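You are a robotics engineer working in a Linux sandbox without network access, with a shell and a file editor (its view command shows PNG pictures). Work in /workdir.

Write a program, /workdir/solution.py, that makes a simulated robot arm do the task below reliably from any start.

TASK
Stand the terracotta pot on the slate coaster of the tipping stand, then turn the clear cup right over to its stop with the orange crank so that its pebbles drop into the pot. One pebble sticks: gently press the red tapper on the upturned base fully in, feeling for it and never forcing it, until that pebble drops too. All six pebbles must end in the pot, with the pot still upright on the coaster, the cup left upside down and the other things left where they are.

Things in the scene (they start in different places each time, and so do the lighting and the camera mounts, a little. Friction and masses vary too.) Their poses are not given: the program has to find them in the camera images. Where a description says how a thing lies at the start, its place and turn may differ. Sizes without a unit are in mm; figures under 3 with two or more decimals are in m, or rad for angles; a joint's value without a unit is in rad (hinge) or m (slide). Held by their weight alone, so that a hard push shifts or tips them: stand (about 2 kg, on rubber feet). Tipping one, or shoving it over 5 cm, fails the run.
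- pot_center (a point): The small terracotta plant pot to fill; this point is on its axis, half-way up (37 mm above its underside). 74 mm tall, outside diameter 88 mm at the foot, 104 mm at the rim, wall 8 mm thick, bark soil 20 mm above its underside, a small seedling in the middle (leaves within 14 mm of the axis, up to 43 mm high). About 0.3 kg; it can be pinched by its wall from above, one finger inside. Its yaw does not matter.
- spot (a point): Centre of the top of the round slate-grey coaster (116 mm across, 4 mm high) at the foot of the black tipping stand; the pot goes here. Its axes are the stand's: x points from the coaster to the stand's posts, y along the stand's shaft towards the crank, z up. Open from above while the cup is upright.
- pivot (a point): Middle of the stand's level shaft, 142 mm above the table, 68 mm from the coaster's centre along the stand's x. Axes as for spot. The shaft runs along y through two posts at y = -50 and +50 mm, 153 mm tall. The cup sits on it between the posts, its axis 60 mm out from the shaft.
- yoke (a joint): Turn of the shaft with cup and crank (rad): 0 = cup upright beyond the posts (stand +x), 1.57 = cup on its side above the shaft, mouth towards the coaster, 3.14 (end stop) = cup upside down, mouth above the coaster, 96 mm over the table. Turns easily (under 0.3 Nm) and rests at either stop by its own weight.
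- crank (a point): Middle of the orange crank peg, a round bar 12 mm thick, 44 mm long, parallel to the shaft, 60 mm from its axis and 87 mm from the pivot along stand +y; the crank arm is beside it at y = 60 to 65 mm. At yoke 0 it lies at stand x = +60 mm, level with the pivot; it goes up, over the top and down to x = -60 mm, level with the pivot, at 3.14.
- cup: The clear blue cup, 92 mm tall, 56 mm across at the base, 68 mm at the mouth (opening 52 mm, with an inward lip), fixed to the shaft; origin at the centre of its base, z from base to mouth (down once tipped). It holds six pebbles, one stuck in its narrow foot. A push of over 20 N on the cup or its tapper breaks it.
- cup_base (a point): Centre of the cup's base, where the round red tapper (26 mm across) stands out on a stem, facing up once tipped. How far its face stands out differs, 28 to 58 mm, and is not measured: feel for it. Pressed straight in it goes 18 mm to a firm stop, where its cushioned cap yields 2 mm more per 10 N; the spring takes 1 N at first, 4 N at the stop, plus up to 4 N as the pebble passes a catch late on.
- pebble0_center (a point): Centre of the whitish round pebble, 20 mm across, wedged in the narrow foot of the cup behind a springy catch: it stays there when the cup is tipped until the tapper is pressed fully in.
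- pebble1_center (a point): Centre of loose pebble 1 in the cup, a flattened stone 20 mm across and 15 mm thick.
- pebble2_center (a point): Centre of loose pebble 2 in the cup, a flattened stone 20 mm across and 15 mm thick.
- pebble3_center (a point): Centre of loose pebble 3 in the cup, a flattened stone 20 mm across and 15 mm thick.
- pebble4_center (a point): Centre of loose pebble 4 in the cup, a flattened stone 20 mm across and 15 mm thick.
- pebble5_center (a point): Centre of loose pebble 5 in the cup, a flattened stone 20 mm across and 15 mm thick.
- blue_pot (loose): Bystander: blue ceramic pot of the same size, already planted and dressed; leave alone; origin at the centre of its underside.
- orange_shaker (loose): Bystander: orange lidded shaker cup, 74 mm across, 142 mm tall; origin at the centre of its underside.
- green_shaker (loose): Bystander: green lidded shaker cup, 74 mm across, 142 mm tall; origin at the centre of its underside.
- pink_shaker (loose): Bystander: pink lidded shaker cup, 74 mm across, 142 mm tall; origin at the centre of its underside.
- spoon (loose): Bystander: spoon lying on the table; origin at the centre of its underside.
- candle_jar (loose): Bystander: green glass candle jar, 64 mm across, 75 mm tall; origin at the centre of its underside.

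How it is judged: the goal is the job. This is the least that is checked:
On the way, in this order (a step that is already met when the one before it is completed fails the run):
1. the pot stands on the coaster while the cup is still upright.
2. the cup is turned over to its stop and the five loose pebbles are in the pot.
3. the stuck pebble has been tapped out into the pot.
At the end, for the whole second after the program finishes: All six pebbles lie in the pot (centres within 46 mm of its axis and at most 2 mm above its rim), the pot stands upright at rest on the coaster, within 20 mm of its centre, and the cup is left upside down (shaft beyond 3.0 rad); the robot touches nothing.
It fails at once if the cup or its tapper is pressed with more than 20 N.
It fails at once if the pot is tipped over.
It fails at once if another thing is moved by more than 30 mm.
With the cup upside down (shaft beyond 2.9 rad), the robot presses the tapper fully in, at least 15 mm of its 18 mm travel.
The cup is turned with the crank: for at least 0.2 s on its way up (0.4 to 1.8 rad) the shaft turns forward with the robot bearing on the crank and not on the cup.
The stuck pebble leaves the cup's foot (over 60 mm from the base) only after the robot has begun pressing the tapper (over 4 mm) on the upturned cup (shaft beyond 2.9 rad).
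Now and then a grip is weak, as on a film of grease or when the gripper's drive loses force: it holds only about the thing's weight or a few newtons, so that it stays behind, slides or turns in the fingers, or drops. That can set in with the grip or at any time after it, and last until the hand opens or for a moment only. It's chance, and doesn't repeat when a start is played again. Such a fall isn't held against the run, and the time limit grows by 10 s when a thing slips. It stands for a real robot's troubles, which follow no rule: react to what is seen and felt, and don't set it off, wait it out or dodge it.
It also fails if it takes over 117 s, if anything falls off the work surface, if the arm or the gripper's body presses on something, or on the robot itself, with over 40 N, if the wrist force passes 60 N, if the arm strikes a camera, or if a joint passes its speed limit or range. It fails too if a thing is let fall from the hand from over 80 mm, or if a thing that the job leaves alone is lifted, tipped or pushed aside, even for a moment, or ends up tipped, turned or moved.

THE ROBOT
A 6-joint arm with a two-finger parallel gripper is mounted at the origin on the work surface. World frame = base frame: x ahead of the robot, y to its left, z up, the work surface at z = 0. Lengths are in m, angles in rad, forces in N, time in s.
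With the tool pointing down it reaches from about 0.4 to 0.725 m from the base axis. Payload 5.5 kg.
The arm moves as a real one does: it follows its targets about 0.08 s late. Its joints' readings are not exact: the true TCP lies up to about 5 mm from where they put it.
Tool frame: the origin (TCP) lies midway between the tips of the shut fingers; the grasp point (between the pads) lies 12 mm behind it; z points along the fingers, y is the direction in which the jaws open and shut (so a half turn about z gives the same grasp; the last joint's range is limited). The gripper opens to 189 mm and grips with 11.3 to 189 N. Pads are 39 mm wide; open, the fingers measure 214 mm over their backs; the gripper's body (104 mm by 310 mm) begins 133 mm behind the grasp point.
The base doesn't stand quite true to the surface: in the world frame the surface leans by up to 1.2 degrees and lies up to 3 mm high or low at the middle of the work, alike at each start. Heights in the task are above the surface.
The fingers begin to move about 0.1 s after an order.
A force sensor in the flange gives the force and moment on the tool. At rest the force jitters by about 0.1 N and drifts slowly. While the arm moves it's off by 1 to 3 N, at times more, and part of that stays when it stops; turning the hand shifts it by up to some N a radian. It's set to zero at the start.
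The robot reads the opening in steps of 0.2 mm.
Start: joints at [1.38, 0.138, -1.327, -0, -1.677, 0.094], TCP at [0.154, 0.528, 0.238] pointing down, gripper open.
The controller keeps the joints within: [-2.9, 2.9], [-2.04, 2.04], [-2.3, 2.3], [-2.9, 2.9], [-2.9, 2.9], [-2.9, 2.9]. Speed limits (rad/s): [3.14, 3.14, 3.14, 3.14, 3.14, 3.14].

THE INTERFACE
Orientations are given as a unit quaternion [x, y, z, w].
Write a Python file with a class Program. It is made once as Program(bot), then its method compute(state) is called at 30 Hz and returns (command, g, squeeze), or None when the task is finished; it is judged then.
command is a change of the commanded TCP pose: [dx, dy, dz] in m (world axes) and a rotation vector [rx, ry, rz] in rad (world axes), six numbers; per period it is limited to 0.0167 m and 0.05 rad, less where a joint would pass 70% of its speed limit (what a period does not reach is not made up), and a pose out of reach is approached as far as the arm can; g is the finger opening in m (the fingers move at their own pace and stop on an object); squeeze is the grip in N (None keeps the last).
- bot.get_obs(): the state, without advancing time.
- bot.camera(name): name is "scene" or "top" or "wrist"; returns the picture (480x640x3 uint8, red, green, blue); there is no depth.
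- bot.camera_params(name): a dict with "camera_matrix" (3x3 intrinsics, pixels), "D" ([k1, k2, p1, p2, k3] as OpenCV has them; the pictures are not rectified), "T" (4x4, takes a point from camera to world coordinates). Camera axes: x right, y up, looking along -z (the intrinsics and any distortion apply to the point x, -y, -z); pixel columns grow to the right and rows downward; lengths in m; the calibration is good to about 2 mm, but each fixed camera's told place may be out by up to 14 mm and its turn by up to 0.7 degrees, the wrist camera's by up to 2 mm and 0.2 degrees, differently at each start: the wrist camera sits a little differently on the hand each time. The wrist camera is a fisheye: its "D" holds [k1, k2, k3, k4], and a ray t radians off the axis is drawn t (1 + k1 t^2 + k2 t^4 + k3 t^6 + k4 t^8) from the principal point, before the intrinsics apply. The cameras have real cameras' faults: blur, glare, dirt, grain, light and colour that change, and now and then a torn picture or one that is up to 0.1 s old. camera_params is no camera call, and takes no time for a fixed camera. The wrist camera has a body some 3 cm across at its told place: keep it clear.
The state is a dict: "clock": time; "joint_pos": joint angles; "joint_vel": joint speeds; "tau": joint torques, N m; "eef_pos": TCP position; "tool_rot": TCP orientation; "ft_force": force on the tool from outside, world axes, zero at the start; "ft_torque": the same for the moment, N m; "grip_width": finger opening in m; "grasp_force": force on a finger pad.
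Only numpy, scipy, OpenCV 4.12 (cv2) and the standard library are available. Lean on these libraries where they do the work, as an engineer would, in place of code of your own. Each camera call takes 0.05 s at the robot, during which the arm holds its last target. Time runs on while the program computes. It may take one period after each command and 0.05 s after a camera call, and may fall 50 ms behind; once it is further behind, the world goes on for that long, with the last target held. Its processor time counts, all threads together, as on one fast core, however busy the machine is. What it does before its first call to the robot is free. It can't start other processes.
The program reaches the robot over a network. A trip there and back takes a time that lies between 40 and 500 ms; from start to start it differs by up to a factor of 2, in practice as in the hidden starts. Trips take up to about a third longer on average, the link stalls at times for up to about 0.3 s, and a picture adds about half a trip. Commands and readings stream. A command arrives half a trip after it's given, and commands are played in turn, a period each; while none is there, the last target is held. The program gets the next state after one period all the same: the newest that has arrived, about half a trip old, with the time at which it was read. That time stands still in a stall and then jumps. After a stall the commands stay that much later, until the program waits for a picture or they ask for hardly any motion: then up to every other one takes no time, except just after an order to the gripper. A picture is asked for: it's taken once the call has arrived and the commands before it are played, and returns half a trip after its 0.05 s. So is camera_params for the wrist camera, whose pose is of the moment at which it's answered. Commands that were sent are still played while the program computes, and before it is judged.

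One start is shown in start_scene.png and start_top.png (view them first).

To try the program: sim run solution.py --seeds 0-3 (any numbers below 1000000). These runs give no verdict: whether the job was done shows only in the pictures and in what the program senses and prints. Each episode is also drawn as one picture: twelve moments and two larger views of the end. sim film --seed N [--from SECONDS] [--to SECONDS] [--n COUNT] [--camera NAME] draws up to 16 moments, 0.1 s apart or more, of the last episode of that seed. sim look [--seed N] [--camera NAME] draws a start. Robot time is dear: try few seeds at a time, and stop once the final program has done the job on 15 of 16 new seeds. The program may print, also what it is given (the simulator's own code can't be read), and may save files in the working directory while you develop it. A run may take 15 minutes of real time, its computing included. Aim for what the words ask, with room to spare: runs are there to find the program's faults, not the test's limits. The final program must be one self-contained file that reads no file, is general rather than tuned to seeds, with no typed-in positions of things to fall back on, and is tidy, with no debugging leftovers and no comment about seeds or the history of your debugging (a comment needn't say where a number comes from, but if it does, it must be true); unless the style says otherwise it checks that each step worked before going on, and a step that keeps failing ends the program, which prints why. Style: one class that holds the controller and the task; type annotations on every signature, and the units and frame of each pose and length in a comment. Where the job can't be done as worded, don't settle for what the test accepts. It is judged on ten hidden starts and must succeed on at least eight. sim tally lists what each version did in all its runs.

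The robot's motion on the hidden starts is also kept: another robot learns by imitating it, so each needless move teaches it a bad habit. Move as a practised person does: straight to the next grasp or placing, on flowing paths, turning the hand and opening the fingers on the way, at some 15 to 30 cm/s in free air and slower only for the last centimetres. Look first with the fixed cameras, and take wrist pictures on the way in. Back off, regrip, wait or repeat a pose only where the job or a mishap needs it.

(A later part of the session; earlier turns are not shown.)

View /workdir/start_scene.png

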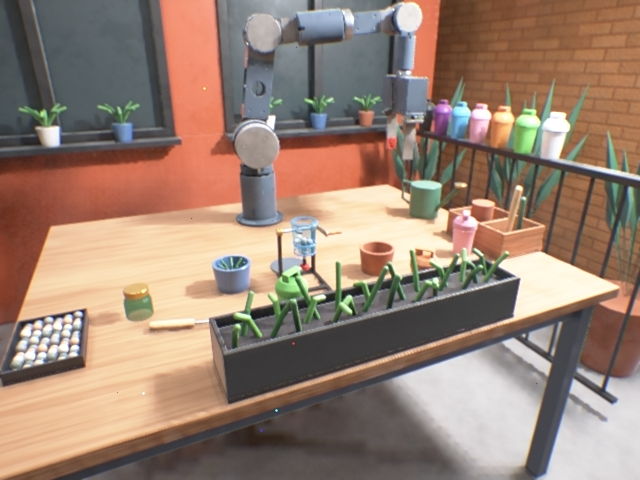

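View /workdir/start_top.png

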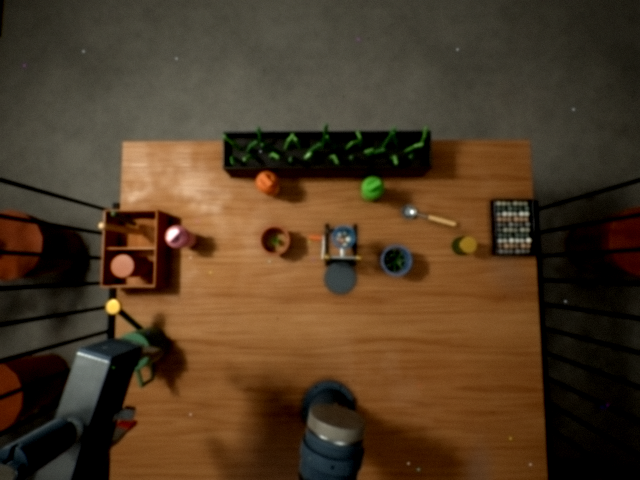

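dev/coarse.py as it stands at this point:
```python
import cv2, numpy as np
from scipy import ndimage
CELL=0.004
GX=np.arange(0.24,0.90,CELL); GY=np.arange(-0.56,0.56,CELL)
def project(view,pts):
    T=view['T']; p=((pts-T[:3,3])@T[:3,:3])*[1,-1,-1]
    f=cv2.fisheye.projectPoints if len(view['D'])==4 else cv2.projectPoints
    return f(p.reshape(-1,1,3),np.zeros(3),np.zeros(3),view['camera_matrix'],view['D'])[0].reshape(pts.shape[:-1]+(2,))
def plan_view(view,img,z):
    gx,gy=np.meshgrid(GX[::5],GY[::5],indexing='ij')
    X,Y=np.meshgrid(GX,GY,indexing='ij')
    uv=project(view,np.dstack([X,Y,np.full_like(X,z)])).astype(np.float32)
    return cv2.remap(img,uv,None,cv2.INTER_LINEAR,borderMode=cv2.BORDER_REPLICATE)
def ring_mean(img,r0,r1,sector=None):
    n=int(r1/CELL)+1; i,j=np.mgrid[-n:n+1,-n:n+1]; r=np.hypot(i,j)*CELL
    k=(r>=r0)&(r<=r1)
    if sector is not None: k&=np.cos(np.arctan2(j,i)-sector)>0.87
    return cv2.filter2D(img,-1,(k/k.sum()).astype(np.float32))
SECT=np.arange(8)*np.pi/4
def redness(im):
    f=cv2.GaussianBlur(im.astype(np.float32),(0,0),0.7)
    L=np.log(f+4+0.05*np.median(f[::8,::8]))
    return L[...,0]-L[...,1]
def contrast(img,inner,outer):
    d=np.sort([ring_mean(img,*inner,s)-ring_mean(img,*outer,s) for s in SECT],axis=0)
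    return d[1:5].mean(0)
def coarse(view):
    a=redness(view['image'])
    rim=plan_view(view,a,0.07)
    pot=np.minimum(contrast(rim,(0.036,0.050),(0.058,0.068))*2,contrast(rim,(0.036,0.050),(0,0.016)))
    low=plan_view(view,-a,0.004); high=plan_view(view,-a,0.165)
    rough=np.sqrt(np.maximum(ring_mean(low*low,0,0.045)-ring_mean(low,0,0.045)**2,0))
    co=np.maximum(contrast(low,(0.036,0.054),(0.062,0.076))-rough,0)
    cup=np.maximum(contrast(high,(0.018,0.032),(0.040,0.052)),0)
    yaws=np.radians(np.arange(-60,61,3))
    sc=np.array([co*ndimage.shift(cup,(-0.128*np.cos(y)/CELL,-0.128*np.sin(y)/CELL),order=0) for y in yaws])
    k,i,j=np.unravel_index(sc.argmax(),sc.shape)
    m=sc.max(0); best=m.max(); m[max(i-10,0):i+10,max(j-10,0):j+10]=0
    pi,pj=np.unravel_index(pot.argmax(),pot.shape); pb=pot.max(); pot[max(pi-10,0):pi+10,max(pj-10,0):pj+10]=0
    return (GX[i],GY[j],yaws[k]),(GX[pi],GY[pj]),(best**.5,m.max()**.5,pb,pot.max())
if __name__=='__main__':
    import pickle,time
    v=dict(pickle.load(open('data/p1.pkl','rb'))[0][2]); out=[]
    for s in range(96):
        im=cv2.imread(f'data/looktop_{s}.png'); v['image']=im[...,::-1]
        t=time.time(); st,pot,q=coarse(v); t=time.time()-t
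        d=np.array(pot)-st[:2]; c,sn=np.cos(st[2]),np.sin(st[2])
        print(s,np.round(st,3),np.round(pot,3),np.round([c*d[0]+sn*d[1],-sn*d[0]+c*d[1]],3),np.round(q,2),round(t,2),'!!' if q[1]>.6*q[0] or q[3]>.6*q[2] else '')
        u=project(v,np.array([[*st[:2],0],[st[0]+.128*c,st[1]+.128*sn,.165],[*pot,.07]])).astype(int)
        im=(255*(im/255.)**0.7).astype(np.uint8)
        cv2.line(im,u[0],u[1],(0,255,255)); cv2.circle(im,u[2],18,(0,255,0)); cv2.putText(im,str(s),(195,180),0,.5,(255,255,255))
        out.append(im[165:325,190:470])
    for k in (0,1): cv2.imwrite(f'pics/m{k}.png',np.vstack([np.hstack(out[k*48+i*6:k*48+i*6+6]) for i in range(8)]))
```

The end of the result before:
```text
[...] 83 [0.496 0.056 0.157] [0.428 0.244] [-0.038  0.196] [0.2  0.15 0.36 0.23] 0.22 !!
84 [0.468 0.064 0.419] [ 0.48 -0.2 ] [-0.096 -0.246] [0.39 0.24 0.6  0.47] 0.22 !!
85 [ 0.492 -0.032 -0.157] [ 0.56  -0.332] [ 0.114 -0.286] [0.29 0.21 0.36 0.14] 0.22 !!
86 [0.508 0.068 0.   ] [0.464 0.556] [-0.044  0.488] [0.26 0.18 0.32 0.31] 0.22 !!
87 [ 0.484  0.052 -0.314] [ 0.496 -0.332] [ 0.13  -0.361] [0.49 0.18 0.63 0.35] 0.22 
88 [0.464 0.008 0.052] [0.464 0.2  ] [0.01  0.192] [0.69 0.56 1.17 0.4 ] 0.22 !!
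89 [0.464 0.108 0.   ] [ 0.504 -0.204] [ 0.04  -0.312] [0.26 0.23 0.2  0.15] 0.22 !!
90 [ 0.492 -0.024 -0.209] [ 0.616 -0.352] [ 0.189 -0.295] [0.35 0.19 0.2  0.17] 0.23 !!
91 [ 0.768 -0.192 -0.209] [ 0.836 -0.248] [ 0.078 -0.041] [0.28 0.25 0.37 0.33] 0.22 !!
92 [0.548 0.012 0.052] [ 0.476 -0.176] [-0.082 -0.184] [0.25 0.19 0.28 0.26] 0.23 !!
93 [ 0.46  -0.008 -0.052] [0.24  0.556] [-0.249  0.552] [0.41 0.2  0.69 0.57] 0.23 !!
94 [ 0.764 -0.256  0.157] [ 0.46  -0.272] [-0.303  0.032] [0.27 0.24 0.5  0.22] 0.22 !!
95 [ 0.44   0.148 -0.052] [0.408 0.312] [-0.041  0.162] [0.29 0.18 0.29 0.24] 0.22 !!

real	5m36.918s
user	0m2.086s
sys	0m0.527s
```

```bash
cd /workdir; cat > dev/coarse.py <<'E'
import cv2, numpy as np
from scipy import ndimage
CELL=0.004
GX=np.arange(0.24,0.88,CELL); GY=np.arange(-0.56,0.56,CELL)
X,Y=np.meshgrid(GX,GY,indexing='ij')
def project(view,pts):
    T=view['T']; p=((pts-T[:3,3])@T[:3,:3])*[1,-1,-1]
    f=cv2.fisheye.projectPoints if len(view['D'])==4 else cv2.projectPoints
    return f(p.reshape(-1,1,3),np.zeros(3),np.zeros(3),view['camera_matrix'],view['D'])[0].reshape(pts.shape[:-1]+(2,))
def plan_view(view,img,z):
    uv=project(view,np.dstack([X,Y,np.full_like(X,z)])).astype(np.float32)
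    return cv2.remap(img,uv,None,cv2.INTER_LINEAR,borderMode=cv2.BORDER_REPLICATE)
def ring_match(img,radii,levels,floor):
    n=int(radii[-1]/CELL)+1; r=np.hypot(*np.mgrid[-n:n+1,-n:n+1])*CELL
    w=(r<=radii[-1]).astype(np.float32); w/=w.sum()
    t=np.interp(r,radii,levels); t-=(t*w).sum(); t/=np.sqrt((t*t*w).sum())
    var=cv2.filter2D(img*img,-1,w)-cv2.filter2D(img,-1,w)**2
    return cv2.filter2D(img,-1,(t*w).astype(np.float32))/np.sqrt(np.maximum(var,0)+floor**2)
def feats(im):
    f=cv2.GaussianBlur(im.astype(np.float32),(0,0),0.7)
    r,g,b=cv2.split(f); s=r+g+b+15+0.15*np.median(f[::8,::8].sum(2))
    return (r-g)/s,(b-(r+g)/2)/s,np.log(s)
def coarse(view):
    red,blue,light=feats(view['image'])
    reach=(np.hypot(X,Y)>0.33)&(np.hypot(X,Y)<0.76)
    rr=plan_view(view,red,0.07)
    pot=ring_match(rr,[0,.010,.026,.040,.048,.057,.068],[-.6,-.6,.5,1,1,0,0],0.01)+0.5*ring_match(plan_view(view,light,0.07),[0,.010,.02,.036,.048,.06],[-.5,-.5,-1,-1,0,0],0.05)
    pot=pot*reach
    co=np.maximum(ring_match(plan_view(view,blue,0.004),[0,.053,.063,.076],[1,1,0,0],0.01),0)*reach
    cup=np.maximum(ring_match(plan_view(view,blue,0.165),[0,.012,.020,.028,.039,.050],[.6,.6,1,1,0,0],0.01),0)
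    yaws=np.radians(np.arange(-60,61,3))
    sc=np.array([co*ndimage.shift(cup,(-0.128*np.cos(y)/CELL,-0.128*np.sin(y)/CELL),order=0) for y in yaws])
    k,i,j=np.unravel_index(sc.argmax(),sc.shape)
    m=sc.max(0); best=m.max(); m[max(i-10,0):i+10,max(j-10,0):j+10]=0
    pi,pj=np.unravel_index(pot.argmax(),pot.shape); pb=pot.max(); pot[max(pi-10,0):pi+10,max(pj-10,0):pj+10]=0
    return (GX[i],GY[j],yaws[k]),(GX[pi],GY[pj]),(best,m.max(),pb,pot.max())
if __name__=='__main__':
    import pickle,time
    v=dict(pickle.load(open('data/p1.pkl','rb'))[0][2]); out=[]; A=[]
    for s in range(96):
        im=cv2.imread(f'data/looktop_{s}.png'); v['image']=im[...,::-1]
        t=time.time(); st,pot,q=coarse(v); t=time.time()-t
        d=np.array(pot)-st[:2]; c,sn=np.cos(st[2]),np.sin(st[2])
        A.append([*st,*pot,c*d[0]+sn*d[1],-sn*d[0]+c*d[1],*q])
        if q[1]>.75*q[0] or q[3]>.75*q[2]: print(s,np.round(A[-1],2))
        u=project(v,np.array([[*st[:2],0],[st[0]+.128*c,st[1]+.128*sn,.165],[*pot,.07]])).astype(int)
        im=(255*(im/255.)**0.7).astype(np.uint8)
        cv2.line(im,u[0],u[1],(0,255,255)); cv2.circle(im,u[2],18,(0,255,0)); cv2.putText(im,str(s),(195,180),0,.5,(255,255,255))
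        out.append(im[165:325,190:470])
    print(np.min(A,0).round(2),np.max(A,0).round(2))
    for k in (0,1): cv2.imwrite(f'pics/m{k}.png',np.vstack([np.hstack(out[k*48+i*6:k*48+i*6+6]) for i in range(8)]))
E
python3 dev/coarse.py
```

View /workdir/pics/m1.png

```text
0 [ 0.47 -0.06 -0.05  0.59  0.16  0.11  0.23  0.59  0.45  0.79  0.68]
2 [ 0.46 -0.   -0.26  0.62 -0.28  0.23 -0.23  0.57  0.3   0.8   0.63]
5 [ 0.58 -0.01 -0.16  0.56  0.24 -0.06  0.25  0.49  0.41  1.1   0.68]
6 [ 0.55 -0.06 -0.26  0.48 -0.28 -0.01 -0.23  0.48  0.4   0.98  0.49]
7 [ 0.55  0.04  0.    0.5   0.29 -0.05  0.26  0.67  0.46  0.93  0.79]
9 [ 0.44 -0.14 -0.21  0.58  0.2   0.07  0.35  0.66  0.4   1.03  0.9 ]
14 [ 0.46  0.04  0.31  0.57 -0.22  0.02 -0.28  0.53  0.28  0.99  0.95]
15 [ 0.49  0.06  0.05  0.48  0.22 -0.01  0.15  0.62  0.28  0.97  0.74]
18 [ 0.52  0.08 -0.05  0.47 -0.27 -0.03 -0.35  0.56  0.29  0.99  0.81]
19 [ 0.55  0.14  0.05  0.46  0.38 -0.08  0.25  0.64  0.48  0.75  0.49]
20 [ 0.49 -0.04  0.    0.41  0.28 -0.08  0.32  0.5   0.33  1.02  0.86]
21 [ 0.49  0.1  -0.21  0.55  0.24  0.02  0.15  0.61  0.27  0.79  0.61]
22 [0.48 0.09 0.21 0.49 0.37 0.07 0.27 0.49 0.26 0.86 0.65]
23 [ 0.52  0.1   0.    0.24  0.56 -0.28  0.46  0.7   0.33  0.74  0.73]
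24 [ 0.43 -0.06 -0.16  0.47  0.32 -0.02  0.39  0.62  0.31  0.74  0.74]
27 [ 0.47 -0.02  0.    0.48  0.35  0.01  0.37  0.54  0.44  0.84  0.7 ]
29 [ 0.49 -0.04 -0.16  0.55  0.38 -0.01  0.43  0.55  0.35  0.79  0.6 ]
31 [ 0.48 -0.09  0.05  0.48 -0.27 -0.02 -0.18  0.52  0.4   0.98  0.54]
32 [ 0.59 -0.04  0.    0.45  0.32 -0.14  0.36  0.44  0.37  0.91  0.7 ]
33 [ 0.56  0.03 -0.21  0.45  0.19 -0.14  0.13  0.57  0.29  0.88  0.67]
37 [ 0.58 -0.05  0.05  0.57  0.17  0.    0.22  0.44  0.4   1.09  0.61]
39 [ 0.48  0.12 -0.05  0.42 -0.35 -0.03 -0.47  0.59  0.29  1.02  0.78]
41 [ 0.54 -0.    0.05  0.62 -0.32  0.06 -0.32  0.53  0.44  1.08  0.59]
42 [ 0.45 -0.08 -0.1   0.56  0.26  0.08  0.35  0.6   0.38  0.91  0.79]
46 [ 0.51 -0.06 -0.1   0.24  0.56 -0.33  0.59  0.47  0.4   0.8   0.7 ]
47 [ 0.54 -0.32 -1.05  0.5  -0.21 -0.11  0.02  0.5   0.48  0.99  0.89]
49 [ 0.5  -0.1  -0.05  0.54  0.15  0.02  0.25  0.56  0.38  0.92  0.76]
50 [ 0.48  0.02  0.26  0.5  -0.24 -0.05 -0.26  0.57  0.47  0.91  0.69]
51 [ 0.57 -0.08 -0.1   0.37 -0.26 -0.18 -0.2   0.55  0.31  0.87  0.67]
52 [ 0.47  0.08  0.    0.42  0.3  -0.06  0.23  0.61  0.36  0.91  0.71]
53 [ 0.46 -0.01  0.21  0.5   0.33  0.11  0.32  0.51  0.33  0.9   0.86]
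54 [ 0.57 -0.1  -0.21  0.38  0.16 -0.23  0.22  0.56  0.37  0.8   0.76]
55 [ 0.57 -0.01 -0.42  0.56  0.18 -0.08  0.17  0.57  0.45  0.98  0.91]
56 [ 0.52 -0.1  -0.1   0.45 -0.22 -0.06 -0.12  0.51  0.44  0.84  0.62]
57 [ 0.57 -0.04 -0.31  0.24  0.56 -0.49  0.46  0.41  0.41  0.93  0.92]
60 [ 0.46 -0.1   0.05  0.39  0.17 -0.06  0.27  0.45  0.36  0.94  0.69]
61 [ 0.59 -0.05  0.1   0.52  0.38 -0.02  0.44  0.53  0.29  0.87  0.76]
62 [ 0.44  0.06  0.05  0.34  0.32 -0.08  0.26  0.61  0.25  0.97  0.83]
65 [0.55 0.05 0.1  0.52 0.56 0.02 0.51 0.43 0.29 0.83 0.83]
66 [ 0.47 -0.06 -0.05  0.53  0.27  0.04  0.33  0.53  0.37  1.02  1.  ]
68 [ 0.58  0.07  0.26  0.39  0.2  -0.15  0.17  0.43  0.32  1.    0.76]
69 [ 0.31 -0.32  0.79  0.4  -0.24  0.12 -0.01  0.62  0.37  0.87  0.8 ]
70 [ 0.57  0.05  0.26  0.48 -0.17 -0.15 -0.19  0.59  0.49  1.03  0.68]
72 [ 0.58  0.01  1.05  0.5  -0.21 -0.23 -0.03  0.36  0.28  1.09  0.47]
73 [ 0.56 -0.06  0.16  0.49  0.16 -0.04  0.23  0.59  0.44  0.9   0.81]
75 [ 0.43 -0.14 -0.26  0.45  0.28 -0.09  0.41  0.56  0.33  0.97  0.82]
79 [ 0.52 -0.12 -0.42  0.53  0.1  -0.08  0.2   0.58  0.51  1.1   0.79]
81 [ 0.55 -0.11  0.05  0.57  0.18  0.04  0.29  0.6   0.45  1.06  0.84]
83 [ 0.5   0.05  0.21  0.42  0.25 -0.03  0.21  0.57  0.36  0.88  0.71]
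85 [ 0.5  -0.03 -0.21  0.56 -0.33  0.13 -0.28  0.43  0.33  1.08  0.52]
87 [ 0.48  0.06 -0.37  0.49 -0.34  0.15 -0.37  0.54  0.34  0.88  0.7 ]
88 [0.47 0.   0.1  0.46 0.2  0.02 0.2  0.41 0.32 1.08 0.67]
93 [ 0.46 -0.   -0.05  0.48  0.38 -0.01  0.38  0.48  0.27  0.77  0.66]
[ 0.31 -0.32 -1.05  0.24 -0.37 -0.49 -0.47  0.36  0.17  0.74  0.47] [0.6  0.15 1.05 0.62 0.56 0.23 0.65 0.7  0.51 1.15 1.  ]
```

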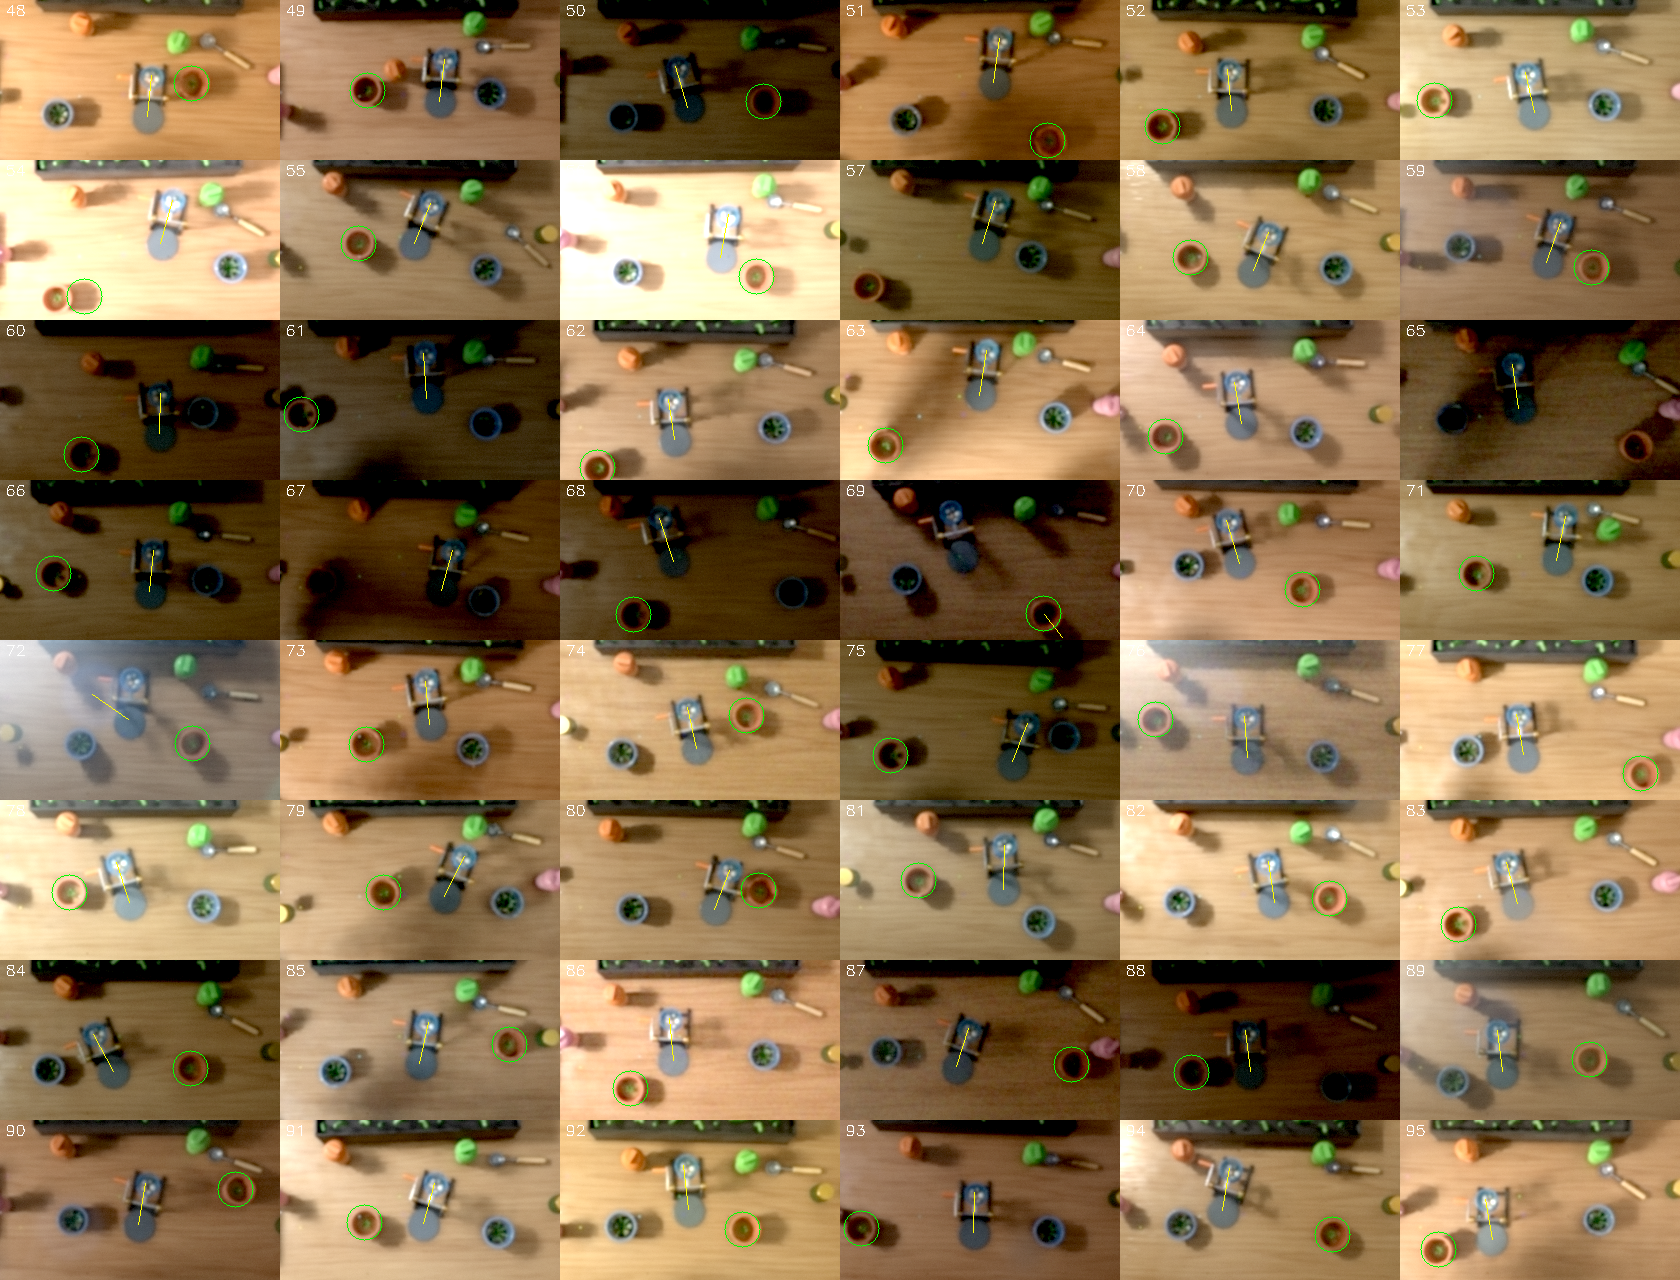

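```bash
cd /workdir; cat > dev/geo.py <<'E'
import sys; sys.path.insert(0,'dev')
import cv2, numpy as np, pickle
from coarse import project
from scipy.optimize import least_squares
from scipy.spatial.transform import Rotation as R
np.set_printoptions(precision=4,suppress=True)
d=pickle.load(open('data/p1.pkl','rb'))
V=[dict(x[2],image=x[1]) for x in d]
for x in d[2:]:
    H=np.eye(4); H[:3,:3]=R.from_quat(x[3]['tool_rot']).as_matrix(); H[:3,3]=x[3]['eef_pos']
    M=np.linalg.inv(H)@x[2]['T']; print(M[:3,3],R.from_matrix(M[:3,:3]).as_rotvec())
A=lambda u,v:(4,280+(u+.5)/4-.5,40+(v+.5)/4-.5); B=lambda u,v:(6,335+(u-760+.5)/4-.5,180+(v+.5)/4-.5); C=lambda u,v:(5,240+(u+.5)/4-.5,180+(v-760+.5)/4-.5)
def tri(*o):
    r=least_squares(lambda p:np.concatenate([project(V[i],p[None])[0]-(u,v) for i,u,v in o]),[.5,0,.05]); return r.x,np.abs(r.fun).max()
P=dict(co=tri(A(241,560),B(947,309)),b1=tri(A(258,312),B(1243,408)),peg=tri(A(175,72),B(1418,342)),railn=tri(A(180,410),B(1082,258),C(350,1025)),railf=tri(A(335,138),C(578,1103)),armend=tri(A(325,118),B(1375,452)),railn2=tri(A(405,533),B(962,447)),seed=tri((4,150+(968-760)/4,135+(1128-760)/4),(6,345,121)))
for k,v in P.items(): print(k,v)
o=P['co'][0]; print(np.arctan2(*(P['b1'][0]-o)[1::-1])-np.arctan2(50,68))
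yaw=np.arctan2(*(P['b1'][0]-o)[1::-1])-np.arctan2(50,68); Rz=R.from_euler('z',yaw)
for k,v in P.items(): print(k,Rz.inv().apply(v[0]-o)*1000)
# plan views in stand frame
out=[]
for z in (0.004,0.142):
  row=[]
  for i in (4,6):
    xs=np.arange(0.22,-0.08,-0.0004); ys=np.arange(0.14,-0.14,-0.0004); X,Y=np.meshgrid(xs,ys,indexing='ij')
    W=Rz.apply(np.dstack([X,Y,np.full_like(X,z-0.004)]).reshape(-1,3))+o
    im=cv2.remap(V[i]['image'][...,::-1],project(V[i],W).reshape(X.shape+(2,)).astype(np.float32),None,cv2.INTER_CUBIC)
    for x in range(-60,220,20): cv2.line(im,(0,int((220-x)/.4)),(700,int((220-x)/.4)),(255,0,0)); cv2.putText(im,str(x),(0,int((220-x)/.4)),0,.5,(255,0,0))
    for y in range(-120,140,20): cv2.line(im,(int((140-y)/.4),0),(int((140-y)/.4),750),(255,0,0)); cv2.putText(im,str(y),(int((140-y)/.4),12),0,.4,(255,0,0))
    row.append(im)
  out.append(np.hstack(row))
cv2.imwrite('pics/m.png',np.vstack(out))
E
python3 dev/geo.py
```

View /workdir/pics/m.png

```text
[ 0.0928  0.0235 -0.243 ] [2.0836 2.0847 0.2692]
[ 0.0927  0.0233 -0.243 ] [2.0836 2.0847 0.2689]
[ 0.0925  0.0235 -0.243 ] [2.0826 2.0848 0.2696]
[ 0.0929  0.0234 -0.2432] [2.0836 2.0844 0.2679]
[ 0.0925  0.023  -0.2428] [2.0838 2.0859 0.2697]
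co (array([ 0.5274, -0.0644, -0.0002]), np.float64(0.07326972441967428))
b1 (array([ 0.6085, -0.0564,  0.1443]), np.float64(0.01662248279819778))
peg (array([ 0.6876, -0.032 ,  0.1488]), np.float64(0.3452209246451048))
railn (array([ 0.5937, -0.0383,  0.0018]), np.float64(0.7211406326355245))
railf (array([ 0.7261, -0.1084, -0.0058]), np.float64(0.7507985161532247))
armend (array([ 0.6719, -0.0763,  0.1534]), np.float64(0.37243794015637377))
railn2 (array([ 0.5415, -0.1376, -0.0008]), np.float64(0.005226546003825661))
seed (array([0.4514, 0.176 , 0.0377]), np.float64(0.8877518172975556))
-0.5361005412050971
co [0. 0. 0.]
b1 [ 65.6661  48.2839 144.4868]
peg [121.1851 109.6002 149.0195]
railn [43.705  56.2301  1.936 ]
railf [193.314   63.6371  -5.6398]
armend [130.3417  63.5329 153.5628]
railn2 [ 49.5103 -55.7399  -0.6245]
seed [-188.103   167.8184   37.9193]
```

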